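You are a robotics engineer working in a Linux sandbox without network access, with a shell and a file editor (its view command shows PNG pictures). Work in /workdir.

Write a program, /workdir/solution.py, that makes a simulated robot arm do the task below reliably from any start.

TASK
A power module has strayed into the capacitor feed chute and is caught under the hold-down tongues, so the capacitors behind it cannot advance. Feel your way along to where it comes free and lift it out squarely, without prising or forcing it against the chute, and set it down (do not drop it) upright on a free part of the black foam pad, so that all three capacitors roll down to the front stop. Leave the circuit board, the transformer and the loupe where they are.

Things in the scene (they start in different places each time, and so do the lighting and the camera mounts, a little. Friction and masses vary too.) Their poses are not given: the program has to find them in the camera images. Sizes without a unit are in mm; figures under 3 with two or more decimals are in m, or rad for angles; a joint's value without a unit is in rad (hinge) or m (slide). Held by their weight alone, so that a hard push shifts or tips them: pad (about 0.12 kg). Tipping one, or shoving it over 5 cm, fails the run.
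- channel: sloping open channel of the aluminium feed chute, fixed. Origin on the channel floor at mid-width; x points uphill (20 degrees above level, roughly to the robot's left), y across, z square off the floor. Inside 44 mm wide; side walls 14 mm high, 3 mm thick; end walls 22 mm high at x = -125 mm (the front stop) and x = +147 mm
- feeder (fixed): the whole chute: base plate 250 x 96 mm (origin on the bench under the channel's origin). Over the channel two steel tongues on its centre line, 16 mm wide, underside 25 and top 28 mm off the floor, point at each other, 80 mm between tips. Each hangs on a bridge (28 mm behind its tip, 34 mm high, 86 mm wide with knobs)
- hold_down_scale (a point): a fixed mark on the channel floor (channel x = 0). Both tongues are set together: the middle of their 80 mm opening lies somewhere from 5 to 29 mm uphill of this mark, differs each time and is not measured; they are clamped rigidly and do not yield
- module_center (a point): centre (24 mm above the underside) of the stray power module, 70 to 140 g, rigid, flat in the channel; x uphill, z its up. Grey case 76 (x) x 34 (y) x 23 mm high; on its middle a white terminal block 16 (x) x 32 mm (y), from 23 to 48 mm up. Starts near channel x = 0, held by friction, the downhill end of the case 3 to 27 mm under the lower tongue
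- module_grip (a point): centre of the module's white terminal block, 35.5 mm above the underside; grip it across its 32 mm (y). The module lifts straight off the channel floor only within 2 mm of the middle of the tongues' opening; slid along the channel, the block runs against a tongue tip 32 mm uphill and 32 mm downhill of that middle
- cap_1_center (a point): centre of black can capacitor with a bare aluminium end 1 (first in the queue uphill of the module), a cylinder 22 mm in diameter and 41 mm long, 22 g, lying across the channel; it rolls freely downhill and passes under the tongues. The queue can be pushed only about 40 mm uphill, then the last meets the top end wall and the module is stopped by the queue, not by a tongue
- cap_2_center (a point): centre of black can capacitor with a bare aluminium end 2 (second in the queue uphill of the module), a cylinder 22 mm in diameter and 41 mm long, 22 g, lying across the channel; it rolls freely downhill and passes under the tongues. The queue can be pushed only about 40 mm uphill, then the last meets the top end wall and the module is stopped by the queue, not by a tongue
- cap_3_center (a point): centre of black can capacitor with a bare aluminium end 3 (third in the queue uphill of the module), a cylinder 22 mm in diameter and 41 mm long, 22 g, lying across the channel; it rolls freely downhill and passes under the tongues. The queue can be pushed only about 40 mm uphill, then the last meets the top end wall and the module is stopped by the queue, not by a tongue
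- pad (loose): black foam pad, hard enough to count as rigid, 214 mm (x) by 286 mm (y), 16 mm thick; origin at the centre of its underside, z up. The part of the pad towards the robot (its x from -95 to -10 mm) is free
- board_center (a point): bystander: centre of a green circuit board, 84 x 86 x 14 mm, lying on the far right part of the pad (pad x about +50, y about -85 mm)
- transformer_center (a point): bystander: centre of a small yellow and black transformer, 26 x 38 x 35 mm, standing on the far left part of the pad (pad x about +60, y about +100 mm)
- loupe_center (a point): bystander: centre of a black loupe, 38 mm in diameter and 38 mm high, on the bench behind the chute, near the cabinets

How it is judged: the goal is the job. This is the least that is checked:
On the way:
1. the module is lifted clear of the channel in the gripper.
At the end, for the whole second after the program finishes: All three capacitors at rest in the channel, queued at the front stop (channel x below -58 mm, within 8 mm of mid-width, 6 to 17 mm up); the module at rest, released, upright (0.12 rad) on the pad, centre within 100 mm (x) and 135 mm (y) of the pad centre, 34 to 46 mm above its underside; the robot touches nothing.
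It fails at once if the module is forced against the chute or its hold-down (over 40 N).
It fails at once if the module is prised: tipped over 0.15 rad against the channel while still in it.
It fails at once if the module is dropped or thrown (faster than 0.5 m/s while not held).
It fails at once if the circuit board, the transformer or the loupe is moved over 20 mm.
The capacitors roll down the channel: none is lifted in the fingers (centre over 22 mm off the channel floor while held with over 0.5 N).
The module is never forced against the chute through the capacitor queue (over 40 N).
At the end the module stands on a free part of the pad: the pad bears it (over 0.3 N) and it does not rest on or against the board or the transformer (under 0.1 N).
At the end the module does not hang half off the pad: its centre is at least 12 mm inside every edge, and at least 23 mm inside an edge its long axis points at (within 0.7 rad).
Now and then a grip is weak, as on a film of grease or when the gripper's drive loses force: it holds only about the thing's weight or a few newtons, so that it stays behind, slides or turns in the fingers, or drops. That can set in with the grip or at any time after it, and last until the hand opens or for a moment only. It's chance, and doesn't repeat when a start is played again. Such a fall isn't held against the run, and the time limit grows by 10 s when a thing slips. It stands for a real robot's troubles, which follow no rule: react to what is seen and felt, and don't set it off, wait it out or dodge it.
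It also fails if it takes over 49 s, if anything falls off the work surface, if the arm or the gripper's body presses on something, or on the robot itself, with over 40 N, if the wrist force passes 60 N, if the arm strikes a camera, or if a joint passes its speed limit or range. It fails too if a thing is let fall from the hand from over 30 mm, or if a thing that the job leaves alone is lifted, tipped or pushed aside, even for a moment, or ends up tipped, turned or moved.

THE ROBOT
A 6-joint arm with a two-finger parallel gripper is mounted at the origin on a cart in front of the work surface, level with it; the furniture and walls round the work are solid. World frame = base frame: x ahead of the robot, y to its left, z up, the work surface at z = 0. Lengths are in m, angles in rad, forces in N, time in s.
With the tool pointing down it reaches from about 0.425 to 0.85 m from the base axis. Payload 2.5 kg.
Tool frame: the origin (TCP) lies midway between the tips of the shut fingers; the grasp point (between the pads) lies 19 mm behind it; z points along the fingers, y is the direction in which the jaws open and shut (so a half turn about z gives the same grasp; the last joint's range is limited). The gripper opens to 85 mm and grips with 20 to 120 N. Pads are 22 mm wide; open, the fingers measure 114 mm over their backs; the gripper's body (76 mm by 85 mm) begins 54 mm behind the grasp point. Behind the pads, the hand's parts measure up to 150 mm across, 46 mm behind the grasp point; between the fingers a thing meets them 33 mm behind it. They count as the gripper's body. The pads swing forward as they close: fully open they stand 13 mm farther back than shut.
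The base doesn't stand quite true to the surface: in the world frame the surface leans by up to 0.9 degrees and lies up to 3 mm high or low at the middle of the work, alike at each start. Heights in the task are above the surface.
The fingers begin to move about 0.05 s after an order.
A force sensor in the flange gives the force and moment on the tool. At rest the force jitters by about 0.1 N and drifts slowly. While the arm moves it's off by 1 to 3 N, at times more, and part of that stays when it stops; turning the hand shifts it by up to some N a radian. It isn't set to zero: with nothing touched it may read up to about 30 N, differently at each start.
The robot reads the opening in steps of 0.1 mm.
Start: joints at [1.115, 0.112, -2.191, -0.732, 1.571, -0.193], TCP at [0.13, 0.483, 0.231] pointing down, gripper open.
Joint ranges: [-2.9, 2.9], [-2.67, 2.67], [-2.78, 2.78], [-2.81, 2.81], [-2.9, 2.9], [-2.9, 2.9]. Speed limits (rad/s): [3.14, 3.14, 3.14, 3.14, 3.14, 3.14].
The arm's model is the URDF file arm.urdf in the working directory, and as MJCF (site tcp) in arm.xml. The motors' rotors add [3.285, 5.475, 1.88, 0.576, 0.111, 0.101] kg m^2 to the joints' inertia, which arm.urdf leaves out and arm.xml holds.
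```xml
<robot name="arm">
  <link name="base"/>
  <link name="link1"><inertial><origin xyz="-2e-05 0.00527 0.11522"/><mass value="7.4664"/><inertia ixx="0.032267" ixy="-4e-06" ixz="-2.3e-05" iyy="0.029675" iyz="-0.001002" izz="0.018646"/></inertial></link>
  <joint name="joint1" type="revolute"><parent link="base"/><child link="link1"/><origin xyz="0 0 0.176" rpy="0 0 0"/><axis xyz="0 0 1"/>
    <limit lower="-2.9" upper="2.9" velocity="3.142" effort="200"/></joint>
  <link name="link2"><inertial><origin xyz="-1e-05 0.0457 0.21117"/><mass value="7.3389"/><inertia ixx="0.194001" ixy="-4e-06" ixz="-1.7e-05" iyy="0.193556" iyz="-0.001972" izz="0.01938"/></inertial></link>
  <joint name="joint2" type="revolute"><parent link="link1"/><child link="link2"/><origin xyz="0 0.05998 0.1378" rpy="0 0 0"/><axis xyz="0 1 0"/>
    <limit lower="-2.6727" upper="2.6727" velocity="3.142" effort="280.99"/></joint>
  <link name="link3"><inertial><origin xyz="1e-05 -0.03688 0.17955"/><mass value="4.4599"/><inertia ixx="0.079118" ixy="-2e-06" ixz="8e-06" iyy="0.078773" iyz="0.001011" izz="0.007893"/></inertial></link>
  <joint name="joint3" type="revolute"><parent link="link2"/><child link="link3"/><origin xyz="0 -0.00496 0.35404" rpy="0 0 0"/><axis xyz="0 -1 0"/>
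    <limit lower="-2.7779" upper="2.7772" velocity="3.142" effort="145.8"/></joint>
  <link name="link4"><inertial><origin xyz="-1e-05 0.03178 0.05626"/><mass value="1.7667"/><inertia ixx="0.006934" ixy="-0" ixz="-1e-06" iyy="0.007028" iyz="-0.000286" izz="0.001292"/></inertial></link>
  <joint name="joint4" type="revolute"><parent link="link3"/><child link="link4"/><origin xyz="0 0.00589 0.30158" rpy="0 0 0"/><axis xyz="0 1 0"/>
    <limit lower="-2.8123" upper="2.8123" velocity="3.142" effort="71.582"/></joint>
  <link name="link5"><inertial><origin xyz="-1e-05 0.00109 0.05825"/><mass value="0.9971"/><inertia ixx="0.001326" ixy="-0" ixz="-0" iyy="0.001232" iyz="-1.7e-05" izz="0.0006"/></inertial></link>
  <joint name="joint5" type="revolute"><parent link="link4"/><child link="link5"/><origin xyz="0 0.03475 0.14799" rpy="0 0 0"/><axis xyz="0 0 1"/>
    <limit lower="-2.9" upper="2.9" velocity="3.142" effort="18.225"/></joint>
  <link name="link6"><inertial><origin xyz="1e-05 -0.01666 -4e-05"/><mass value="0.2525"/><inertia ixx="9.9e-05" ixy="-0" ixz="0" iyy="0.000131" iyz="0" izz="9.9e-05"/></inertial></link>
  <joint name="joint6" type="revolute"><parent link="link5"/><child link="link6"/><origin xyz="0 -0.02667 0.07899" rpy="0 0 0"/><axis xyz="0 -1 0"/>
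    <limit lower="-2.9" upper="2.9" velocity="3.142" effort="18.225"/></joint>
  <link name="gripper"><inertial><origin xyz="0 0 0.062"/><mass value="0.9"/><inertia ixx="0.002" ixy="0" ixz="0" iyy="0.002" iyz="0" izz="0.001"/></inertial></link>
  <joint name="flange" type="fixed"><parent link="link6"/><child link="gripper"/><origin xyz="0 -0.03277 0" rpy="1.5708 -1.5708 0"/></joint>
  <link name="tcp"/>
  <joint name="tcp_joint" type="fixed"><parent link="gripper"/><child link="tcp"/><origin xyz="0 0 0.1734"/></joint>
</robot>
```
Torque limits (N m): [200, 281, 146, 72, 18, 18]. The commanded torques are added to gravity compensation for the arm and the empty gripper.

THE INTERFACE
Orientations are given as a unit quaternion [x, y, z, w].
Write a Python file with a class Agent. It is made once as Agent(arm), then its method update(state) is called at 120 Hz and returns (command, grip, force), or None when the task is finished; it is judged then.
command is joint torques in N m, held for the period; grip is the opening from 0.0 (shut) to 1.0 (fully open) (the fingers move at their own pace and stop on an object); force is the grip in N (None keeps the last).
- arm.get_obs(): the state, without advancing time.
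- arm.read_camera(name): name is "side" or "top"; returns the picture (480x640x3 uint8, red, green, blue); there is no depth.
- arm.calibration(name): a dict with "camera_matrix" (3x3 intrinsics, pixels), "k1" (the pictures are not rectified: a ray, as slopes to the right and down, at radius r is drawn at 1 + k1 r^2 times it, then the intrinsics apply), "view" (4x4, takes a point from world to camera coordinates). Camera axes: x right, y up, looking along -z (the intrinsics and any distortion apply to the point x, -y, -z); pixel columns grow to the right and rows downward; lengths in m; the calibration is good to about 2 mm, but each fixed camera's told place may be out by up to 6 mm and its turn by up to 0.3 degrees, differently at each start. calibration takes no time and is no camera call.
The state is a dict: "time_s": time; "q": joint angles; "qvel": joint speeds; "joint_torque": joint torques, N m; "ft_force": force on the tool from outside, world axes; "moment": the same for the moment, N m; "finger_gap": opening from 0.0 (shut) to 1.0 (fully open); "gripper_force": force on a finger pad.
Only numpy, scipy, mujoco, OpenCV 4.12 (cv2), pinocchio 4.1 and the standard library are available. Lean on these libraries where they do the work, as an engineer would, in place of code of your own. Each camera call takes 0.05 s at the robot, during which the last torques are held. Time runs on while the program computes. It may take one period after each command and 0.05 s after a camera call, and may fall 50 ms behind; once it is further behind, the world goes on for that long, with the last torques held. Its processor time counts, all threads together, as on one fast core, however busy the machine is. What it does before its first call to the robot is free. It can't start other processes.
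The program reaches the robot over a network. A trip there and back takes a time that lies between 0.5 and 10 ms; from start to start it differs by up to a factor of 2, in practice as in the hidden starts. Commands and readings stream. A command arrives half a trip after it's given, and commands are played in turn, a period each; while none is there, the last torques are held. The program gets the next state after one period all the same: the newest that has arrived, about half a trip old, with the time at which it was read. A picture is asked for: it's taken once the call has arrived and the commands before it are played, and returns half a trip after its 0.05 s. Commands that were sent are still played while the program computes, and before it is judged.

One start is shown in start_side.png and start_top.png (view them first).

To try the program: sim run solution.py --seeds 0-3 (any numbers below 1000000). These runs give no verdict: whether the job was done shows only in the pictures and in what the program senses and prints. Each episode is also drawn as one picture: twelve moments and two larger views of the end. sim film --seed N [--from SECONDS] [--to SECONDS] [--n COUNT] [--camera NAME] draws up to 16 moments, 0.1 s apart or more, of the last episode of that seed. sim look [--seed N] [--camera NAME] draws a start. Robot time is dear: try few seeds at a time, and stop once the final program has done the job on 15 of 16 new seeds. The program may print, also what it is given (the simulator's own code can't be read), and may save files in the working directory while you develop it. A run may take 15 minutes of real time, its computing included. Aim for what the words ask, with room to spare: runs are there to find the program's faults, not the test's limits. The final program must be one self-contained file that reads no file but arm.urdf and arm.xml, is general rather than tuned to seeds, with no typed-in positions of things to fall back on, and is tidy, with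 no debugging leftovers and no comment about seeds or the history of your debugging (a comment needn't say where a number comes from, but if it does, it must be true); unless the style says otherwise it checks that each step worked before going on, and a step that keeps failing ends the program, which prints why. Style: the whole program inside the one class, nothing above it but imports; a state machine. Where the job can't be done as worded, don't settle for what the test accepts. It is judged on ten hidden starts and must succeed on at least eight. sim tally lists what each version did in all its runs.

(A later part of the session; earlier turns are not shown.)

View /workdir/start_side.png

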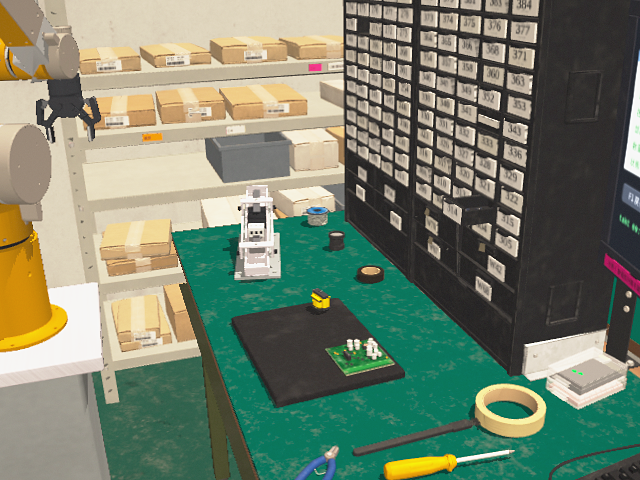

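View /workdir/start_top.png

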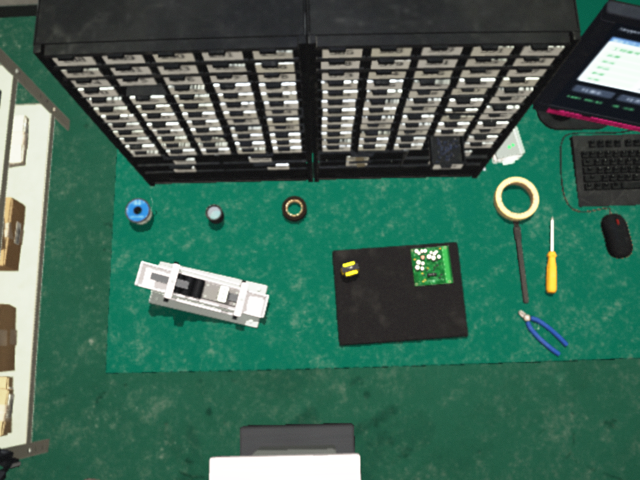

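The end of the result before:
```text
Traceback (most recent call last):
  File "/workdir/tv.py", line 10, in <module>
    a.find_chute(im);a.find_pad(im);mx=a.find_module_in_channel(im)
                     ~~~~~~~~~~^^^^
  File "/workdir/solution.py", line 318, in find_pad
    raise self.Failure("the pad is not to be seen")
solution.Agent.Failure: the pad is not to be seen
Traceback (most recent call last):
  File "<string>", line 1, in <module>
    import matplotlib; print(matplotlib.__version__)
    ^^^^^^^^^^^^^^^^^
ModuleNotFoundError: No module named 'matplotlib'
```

```bash
cd /workdir; python -c "
import pickle,cv2,numpy as np
from solution import Agent
T=[]
for k in (0,1,4,6):
    im=pickle.load(open(f'data/s{k}.pkl','rb'))['top'][0]
    m=Agent.not_green(im)&(im.max(2)<130)
    print(im[310,400],im[330,290])
    T.append(np.hstack([im[...,::-1],np.dstack([m*255]*3).astype(np.uint8)]))
cv2.imwrite('/tmp/A.png',np.vstack(T))"
```

View /tmp/A.png

```text
[48 46 46] [ 30 130 107]
[46 44 41] [ 22 119  92]
[51 49 48] [ 35 154 124]
[ 30 143 118] [ 45 154 131]
```

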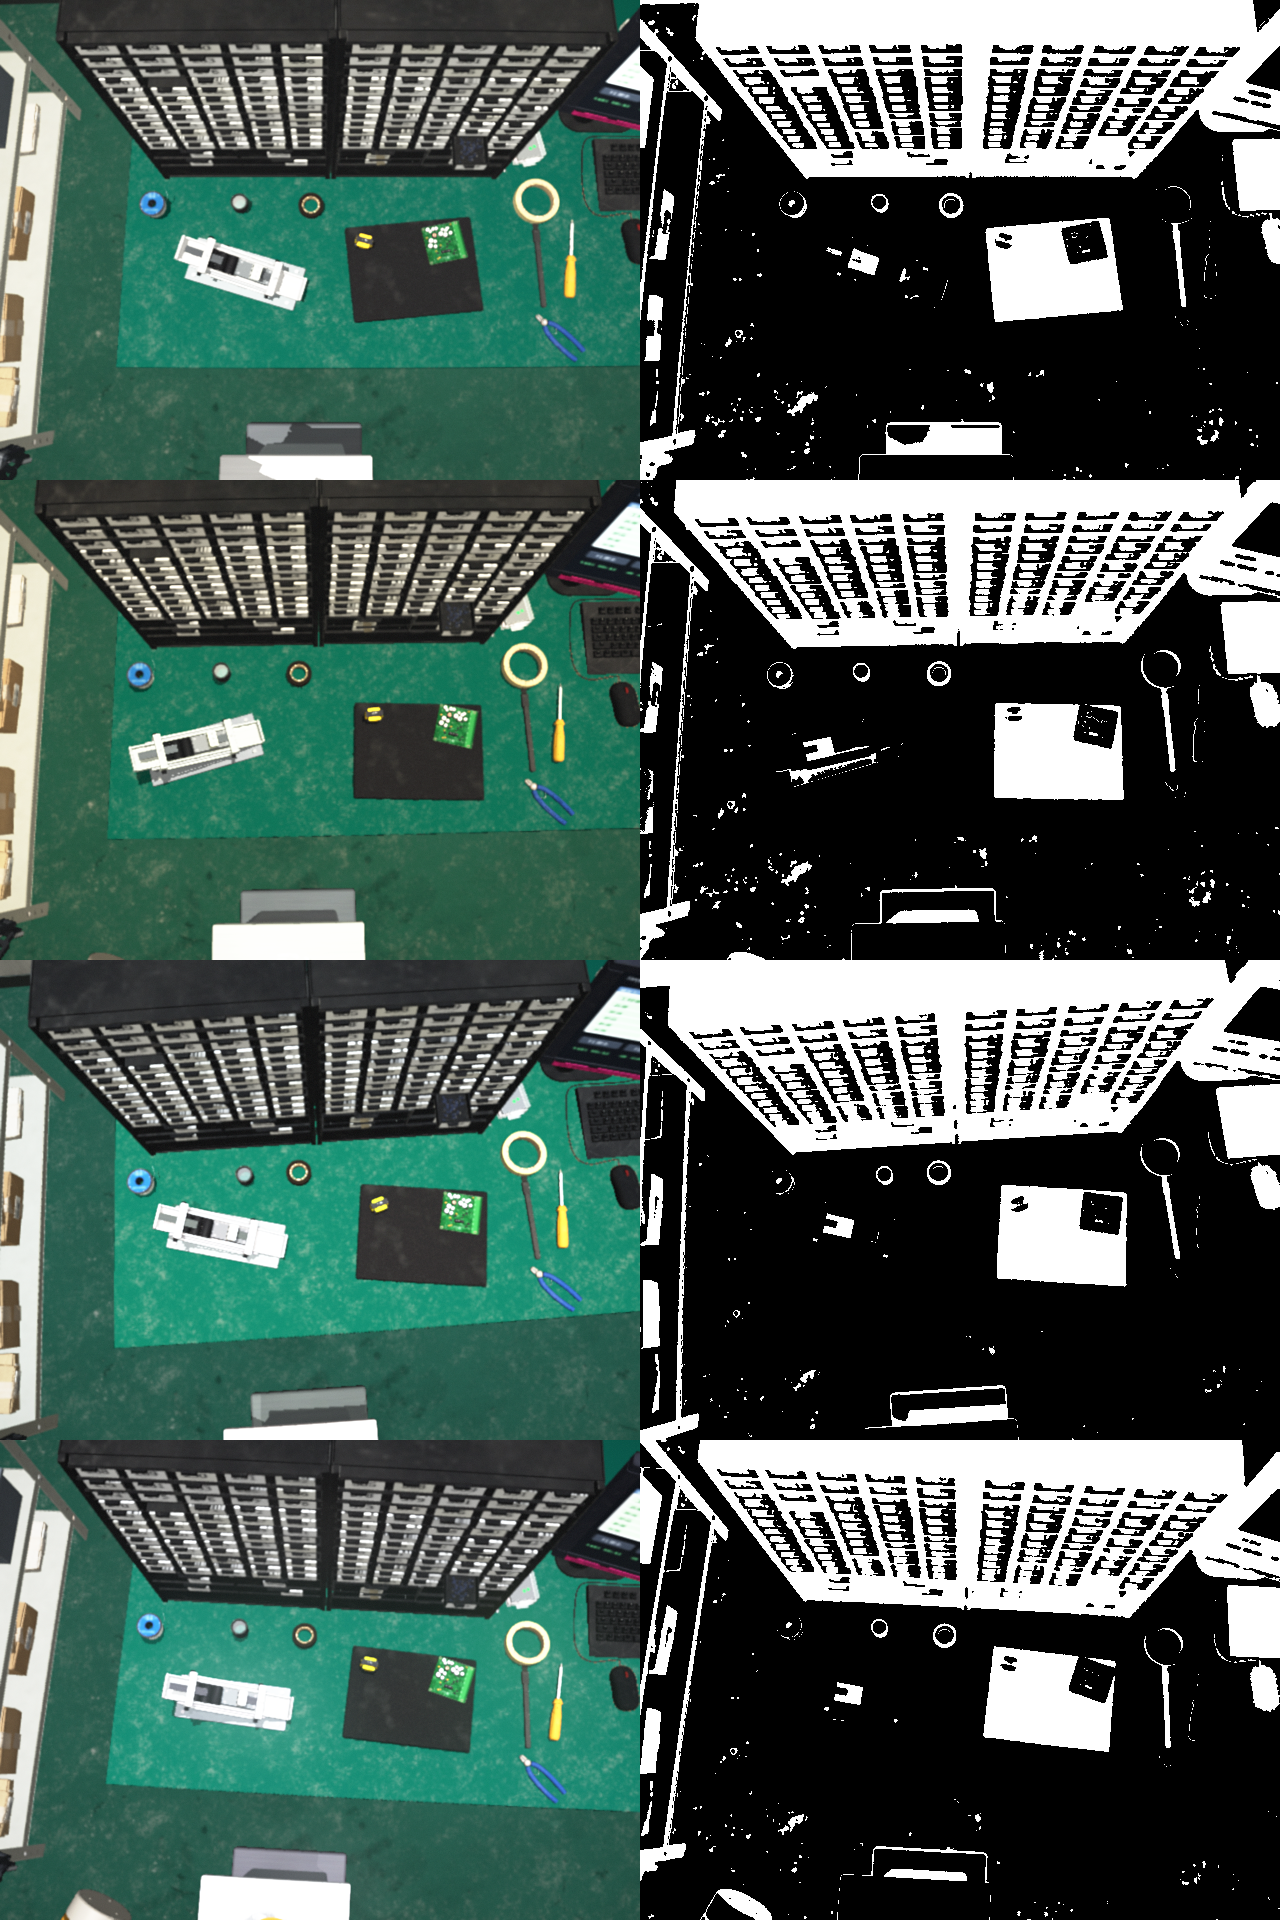

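```bash
cd /workdir; cat > /tmp/d.py <<'E'
import sys;sys.path.insert(0,'.')
exec(open('tv.py').read().split('for k')[0])
import solution
ls=solution.least_squares
def w(*a,**k):
    r=ls(*a,**k);print(a[1],r.x,r.nfev,np.median(abs(r.fun)));return r
solution.least_squares=w
d=pickle.load(open(f'data/s0.pkl','rb'));a=Agent(Arm(d));im=d['top'][0]
a.find_pad(im)
E
python /tmp/d.py 2>&1 | head
```

```text
[np.float64(0.5496981739997864), np.float64(-0.25619733333587646), np.float64(0.08865679913630586)] [ 0.5505 -0.2537  0.1139] 10 2.2356901708330668
Traceback (most recent call last):
  File "/tmp/d.py", line 9, in <module>
    a.find_pad(im)
    ~~~~~~~~~~^^^^
  File "/workdir/solution.py", line 318, in find_pad
    raise self.Failure("the pad is not to be seen")
solution.Agent.Failure: the pad is not to be seen
```

```bash
cd /workdir; python - <<'E'
s=open('solution.py').read()
i=s.index("        slab = self.box((-0.107")
s=s[:i]+'''        found = self.blobs(mask, self.PAD_TOP, 0.286, 0.214, tolerance=0.15)
        if not found:
            raise self.Failure("the pad is not to be seen")
        _, centre, yaw = found[0]
        self.pad_centre, self.pad_yaw = np.array([*centre, 0]), yaw - np.pi / 2
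'''
s=s.replace("def blobs(self, mask, height, length, width):","def blobs(self, mask, height, length, width, tolerance):").replace("misfit < 0.5 and","misfit < tolerance and").replace("0.29, 0.105)","0.29, 0.105, tolerance=0.5)")
open('solution.py','w').write(s)
open('/tmp/solution.py','w').write(s.replace("                found.append","                print(np.round(sides,3),end=' ');found.append"))
E
cp tv.py /tmp/; python /tmp/tv.py
```

```text
[0.295 0.103] [0.105 0.283] [0.21  0.282] 0 [0.5404 0.1073 0.0574] 1.274 17.5 -12.0 -29.5 [ 0.5497 -0.2562  0.    ] 0.089 0.061
[0.112 0.291] [0.103 0.286] [0.281 0.21 ] 1 [0.5238 0.1826 0.0574] 1.835 17.0 -12.5 -29.5 [ 0.5074 -0.2821  0.    ] -0.035 0.053
[0.105 0.29 ] [0.104 0.284] [0.283 0.21 ] 2 [0.4972 0.0994 0.0574] 1.617 22.0 -7.0 -29.0 [ 0.497  -0.2949  0.    ] -0.132 0.041
[0.295 0.103] [0.103 0.288] [0.283 0.21 ] 3 [0.5149 0.1119 0.0574] 1.321 11.5 -18.0 -29.5 [ 0.5368 -0.2681  0.    ] -0.178 0.051
[0.294 0.104] [0.103 0.281] [0.279 0.209] 4 [0.5521 0.1316 0.0574] 1.31 24.5 -4.5 -29.0 [ 0.5249 -0.2907  0.    ] -0.137 0.035
[0.293 0.106] [0.104 0.282] [0.282 0.208] 5 [0.5474 0.1601 0.0574] 1.435 4.5 -24.5 -29.0 [ 0.4917 -0.2924  0.    ] -0.184 0.039
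[0.293 0.107] [0.103 0.288] [0.282 0.21 ] 6 [0.5297 0.1128 0.0574] 1.495 20.5 -8.5 -29.0 [ 0.5601 -0.2779  0.    ] -0.065 0.064
[0.297 0.104] [0.102 0.288] [0.21  0.282] 7 [0.5367 0.1709 0.0574] 1.406 23.5 -7.0 -30.5 [ 0.5133 -0.2579  0.    ] 0.13 0.059
[0.11  0.293] [0.105 0.284] [0.282 0.209] 8 [0.5145 0.1772 0.0574] 1.738 6.5 -22.0 -28.5 [ 0.5495 -0.2944  0.    ] -0.053 0.045
[0.112 0.288] [0.104 0.285] [0.211 0.281] 9 [0.5609 0.111  0.0574] 1.729 4.5 -24.5 -29.0 [ 0.5466 -0.2537  0.    ] 0.165 0.046
(array([0.1301, 0.4828, 0.2311]), array([[ 0.2598,  0.9657, -0.0003],
       [ 0.9657, -0.2598, -0.0001],
       [-0.0002, -0.0002, -1.    ]]))
```

```bash
cd /workdir; sed -i 's/return xs\[first\], xs\[last - 1\]/return xs[first] - 0.0013, xs[last - 1] + 0.0013/' solution.py
cat > plot.py <<'E'
import sys,pickle,numpy as np,cv2
def load(f):
    D=pickle.load(open(f,'rb'));L=D['log'];G=lambda k:np.array([l[k] if l[k] is not None else np.zeros(6) for l in L]);return D,L,G
def plot(t,rows,marks=(),out='/tmp/P.png',W=1700,H=210):
    I=np.full((H*len(rows),W,3),255,np.uint8);X=(60+(t-t[0])/(t[-1]-t[0])*(W-70)).astype(np.int32)
    cols=[(0,0,230),(0,150,0),(230,0,0),(0,160,200),(200,0,200),(150,150,0)]
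    for r,(name,y) in enumerate(rows):
        y=np.array(y,float).reshape(len(t),-1);lo,hi=y.min(),y.max()+1e-9;f=lambda v:(r*H+H-12-(v-lo)/(hi-lo)*(H-30))
        for v in np.linspace(lo,hi,5):
            cv2.line(I,(60,int(f(v))),(W,int(f(v))),(225,)*3);cv2.putText(I,'%.3g'%v,(2,int(f(v))),0,.4,(0,0,0))
        for s in np.arange(np.ceil(t[0]),t[-1]):
            x=int(np.interp(s,t,X));cv2.line(I,(x,r*H),(x,r*H+H),(225,)*3);cv2.putText(I,'%d'%s,(x,r*H+H-1),0,.4,(0,0,0))
        for c in range(y.shape[1]): cv2.polylines(I,[np.c_[X,f(y[:,c])].astype(np.int32)],False,cols[c])
        cv2.putText(I,name,(70,r*H+14),0,.5,(0,0,0))
    for s,n in marks:
        x=int(np.interp(s,t,X));cv2.line(I,(x,0),(x,I.shape[0]),(120,)*3);cv2.putText(I,n,(x,30),0,.45,(0,0,0))
    cv2.imwrite(out,I)
if __name__=='__main__':
    D,L,G=load(sys.argv[1]);t=G('time_s');a,b=(map(float,sys.argv[2:4]) if len(sys.argv)>2 else (0,99));k=(t>=a)&(t<=b)
    R=D['v']['axes'];o=D['v']['origin'];F=G('ft_force')[k];M=G('moment')[k]
    marks=[(L[i]['time_s'],L[i]['state']) for i in range(1,len(L)) if L[i]['state']!=L[i-1]['state'] and k[i]]
    plot(t[k],[('tcp local mm',((G('tcp')-o)@R*1e3)[k].clip(-60,170)),('err mm',((G('goal')-G('tcp'))@R*1e3)[k]),('qerr mrad',(G('qref')-G('q'))[k]*1e3),('force local',(F-F[0])@R),('moment',(M-M[0])@R),('gap, gforce',np.c_[G('finger_gap')*85,G('gripper_force')][k]),('tau',G('tau')[k])],marks)
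E
cat > go.sh <<'E'
cat solution.py devtail.py > dev.py; sim run dev.py --seeds $1
E
sh go.sh 0
```

```text
seed 0: ran (20.73 s, 0.08 s of it while the program computed)
  peaks (forces smoothed over 0.04 s; joint_speed as a share of its limit): {'wrist_N': 26.46, 'joint_speed': 0.38}
  printed:
    [0.5404 0.1073 0.0574] 0.018800000000000178 -0.013299999999999864 [ 0.5497 -0.2562  0.    ] 0.08865679913630586
    [0.00] look
    [0.06] survey
    z [0.5399 0.1058 0.0616]
    x [0.5397 0.105  0.0613]
    y [0.5348 0.1065 0.0613]
    [9.72] grip
    gap 0.030596018735363 61.20346784591675
    [11.88] find_stop
    stop [-0.0128 -0.0001  0.0264] -0.013199999999999823
    [12.88] lift
    [15.46] carry
    pad [ 0.0002 -0.0004  0.0036]
    [19.25] done
    logs/540_107.pkl
seed 0 drawn, picture: /workdir/pics/film_11_0.png
1 run
```

```bash
cd /workdir; python plot.py logs/540_107.pkl
```

View /workdir/pics/film_11_0.png

View /tmp/P.png

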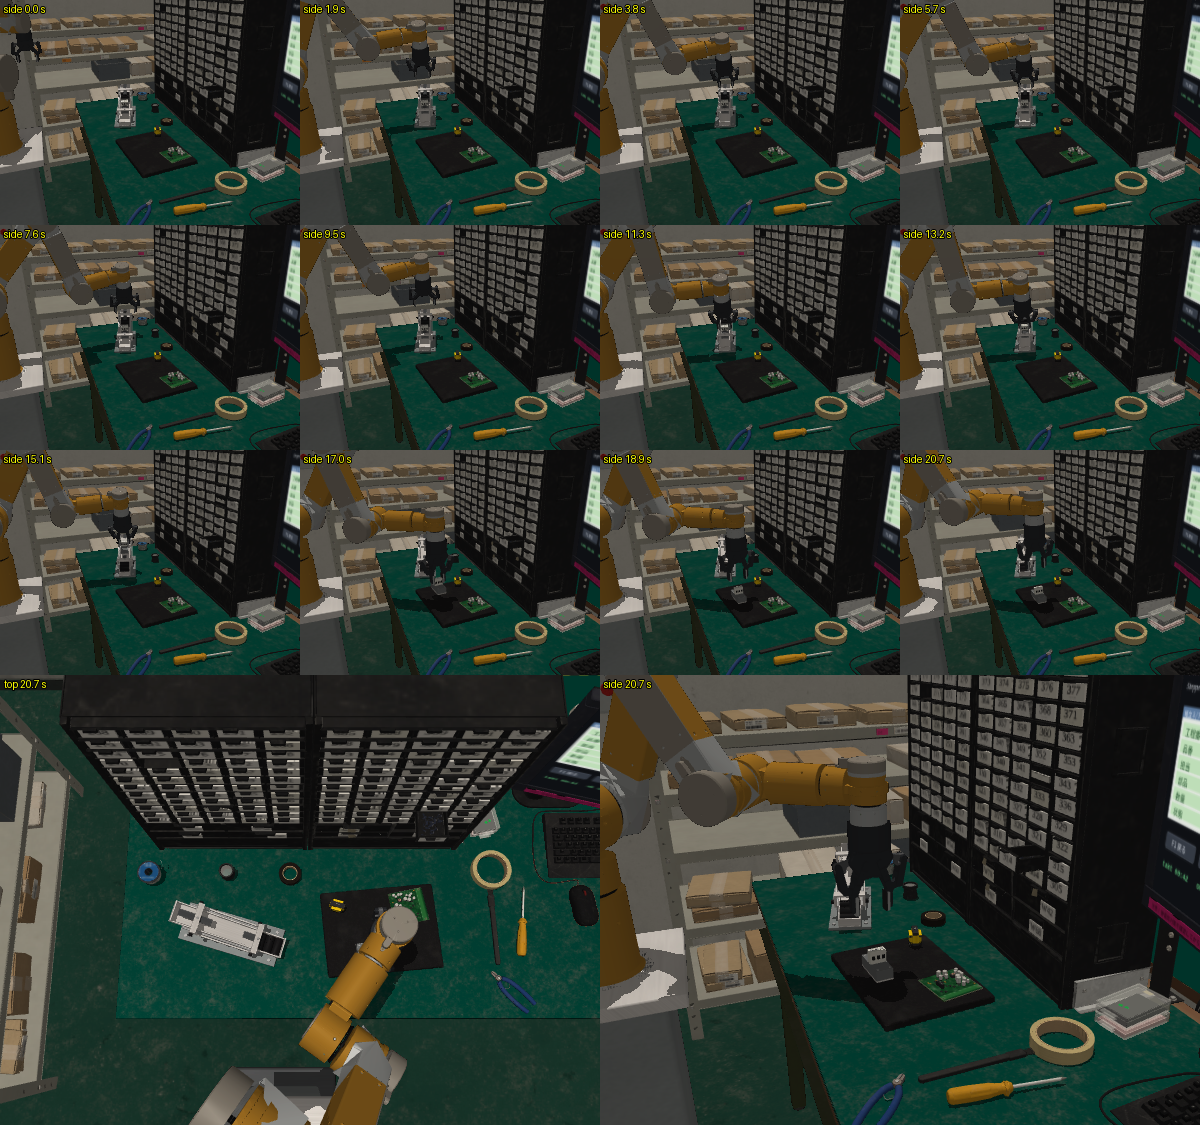

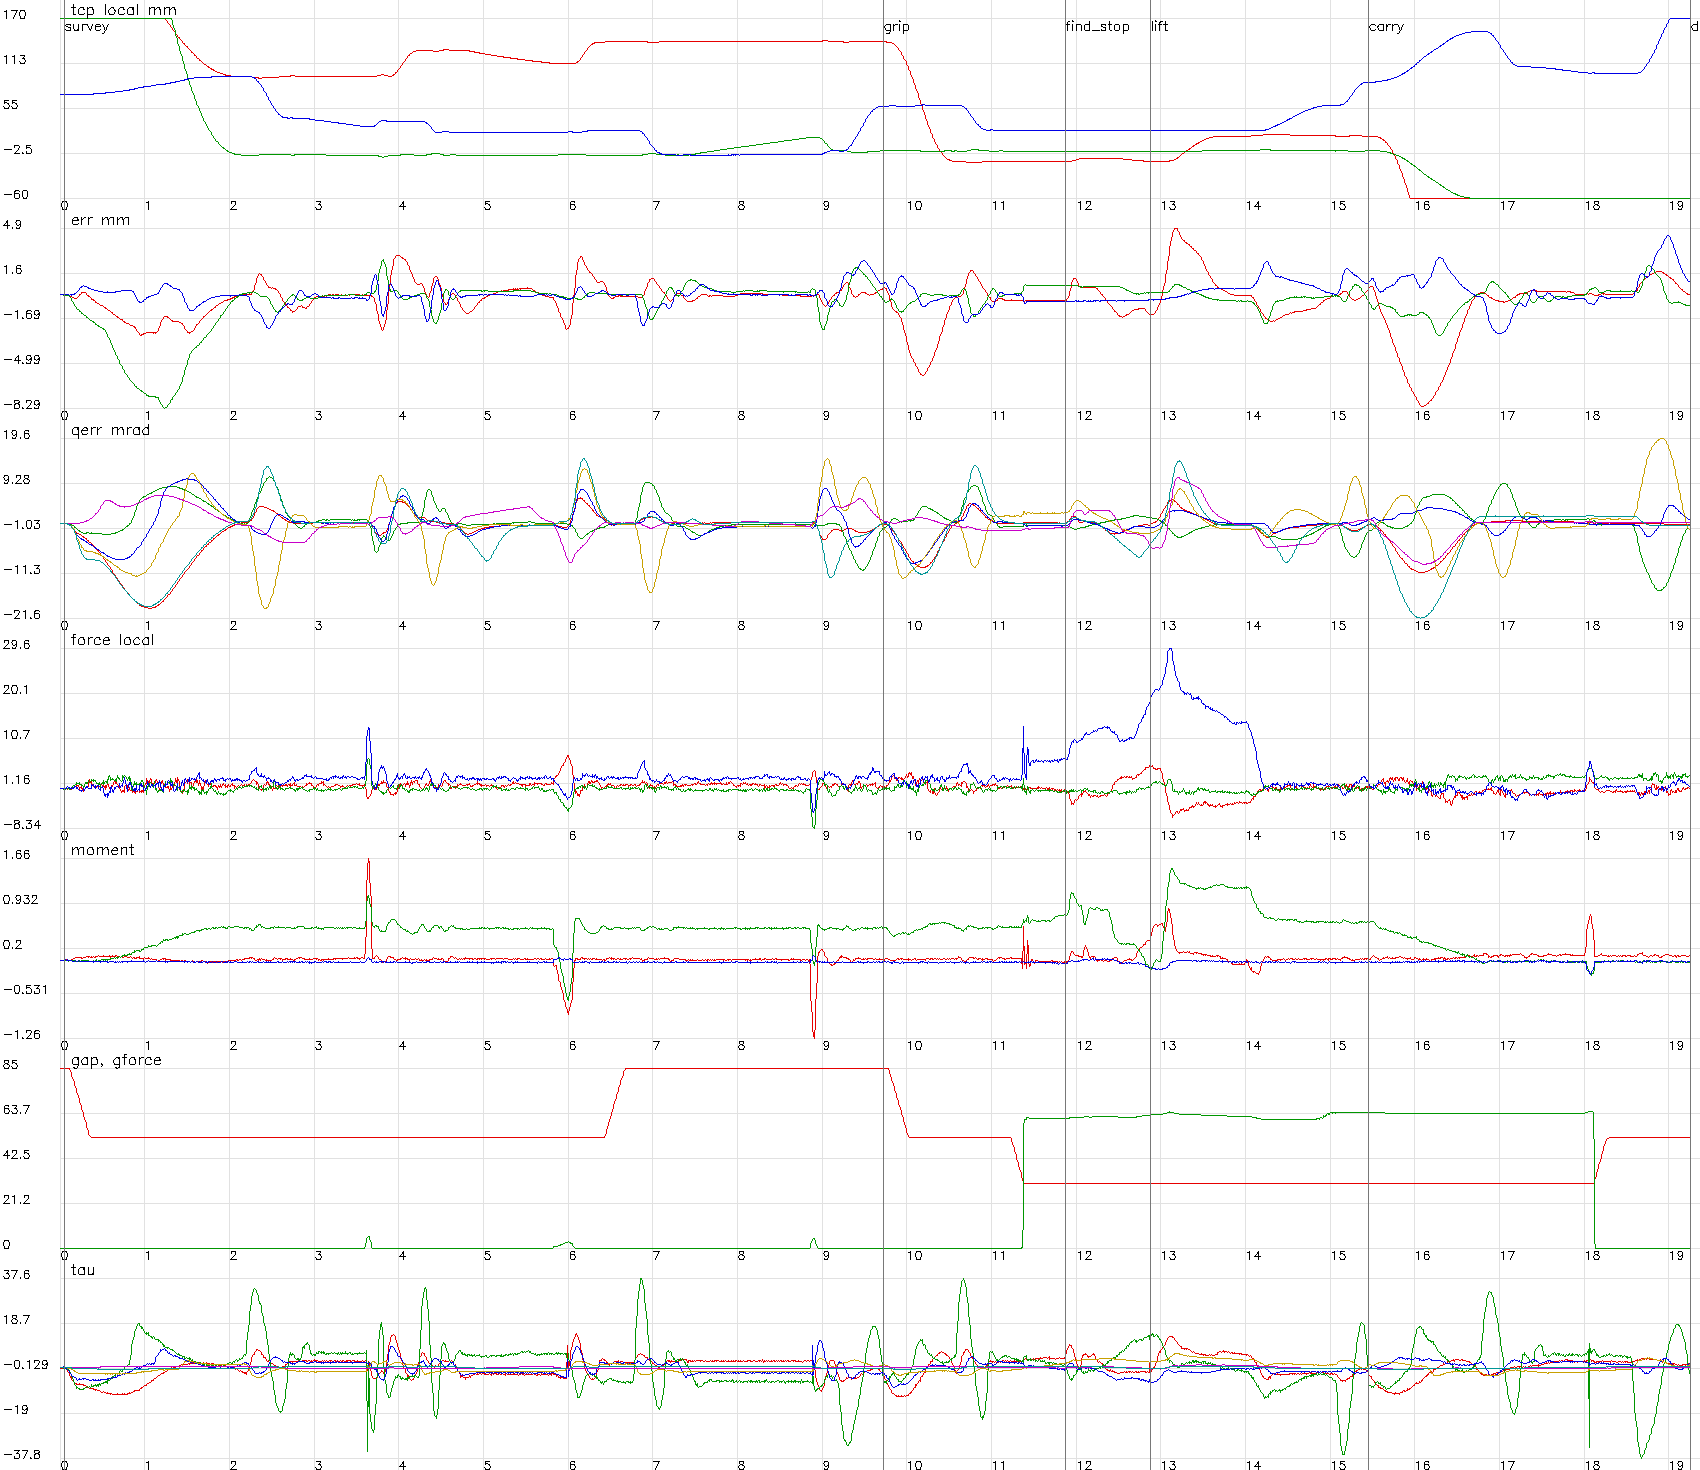

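```bash
cd /workdir; cat > idf.py <<'E'
from plot import *
import mujoco
from scipy.signal import savgol_filter as sg
np.set_printoptions(precision=3,suppress=True)
D,L,G=load(sys.argv[1]);t=G('time_s');q=G('q');v=G('qvel');tau=G('tau')
print(np.unique(np.diff(t).round(4),return_counts=True))
m=mujoco.MjModel.from_xml_path('arm.xml');m.opt.gravity[:]=0;d=mujoco.MjData(m)
vs=sg(v,9,2,axis=0);a=sg(v,9,2,deriv=1,delta=1/120,axis=0);I=[]
for i in range(len(t)):
    d.qpos[:]=q[i];d.qvel[:]=vs[i];d.qacc[:]=a[i];mujoco.mj_inverse(m,d);I.append(d.qfrc_inverse.copy())
I=np.array(I);free=(G('gripper_force')<.1)&(t>.3);R=[]
for j in range(6):
    best=None
    for sh in np.arange(0,5,.5):
        ts=sg(np.interp(np.arange(len(t))-sh,np.arange(len(t)),tau[:,j]),7,2);k=free&(abs(vs[:,j])>.01)
        A=np.c_[np.sign(vs[:,j]),vs[:,j],np.ones(len(t)),I[:,j]];c=np.linalg.lstsq(A[k],ts[k],rcond=None)[0];e=(A@c-ts)[k].std()
        if best is None or e<best[0]: best=(e,sh,c,ts)
    print(j,best[:3]);R.append((f'j{j} fric / sign v',np.c_[best[3]-I[:,j],np.tanh(vs[:,j]/.01)*best[2][0]]))
plot(t,R)
E
python idf.py logs/540_107.pkl
```

View /tmp/P.png

```text
(array([0.008, 0.008, 0.058]), array([1535,  768,    1]))
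0 (np.float64(0.30393887031204603), np.float64(0.5), array([2.776, 2.52 , 0.001, 1.025]))
1 (np.float64(0.9519502726201625), np.float64(0.5), array([5.825, 3.545, 0.   , 1.043]))
2 (np.float64(0.32411161036947406), np.float64(0.5), array([2.181, 1.639, 0.024, 1.048]))
3 (np.float64(0.12773133498204278), np.float64(1.0), array([ 1.563,  1.155, -0.   ,  0.949]))
4 (np.float64(0.012488382097194547), np.float64(0.5), array([0.344, 0.203, 0.002, 1.047]))
5 (np.float64(0.00493760147281049), np.float64(0.5), array([0.353, 0.175, 0.   , 1.02 ]))
```

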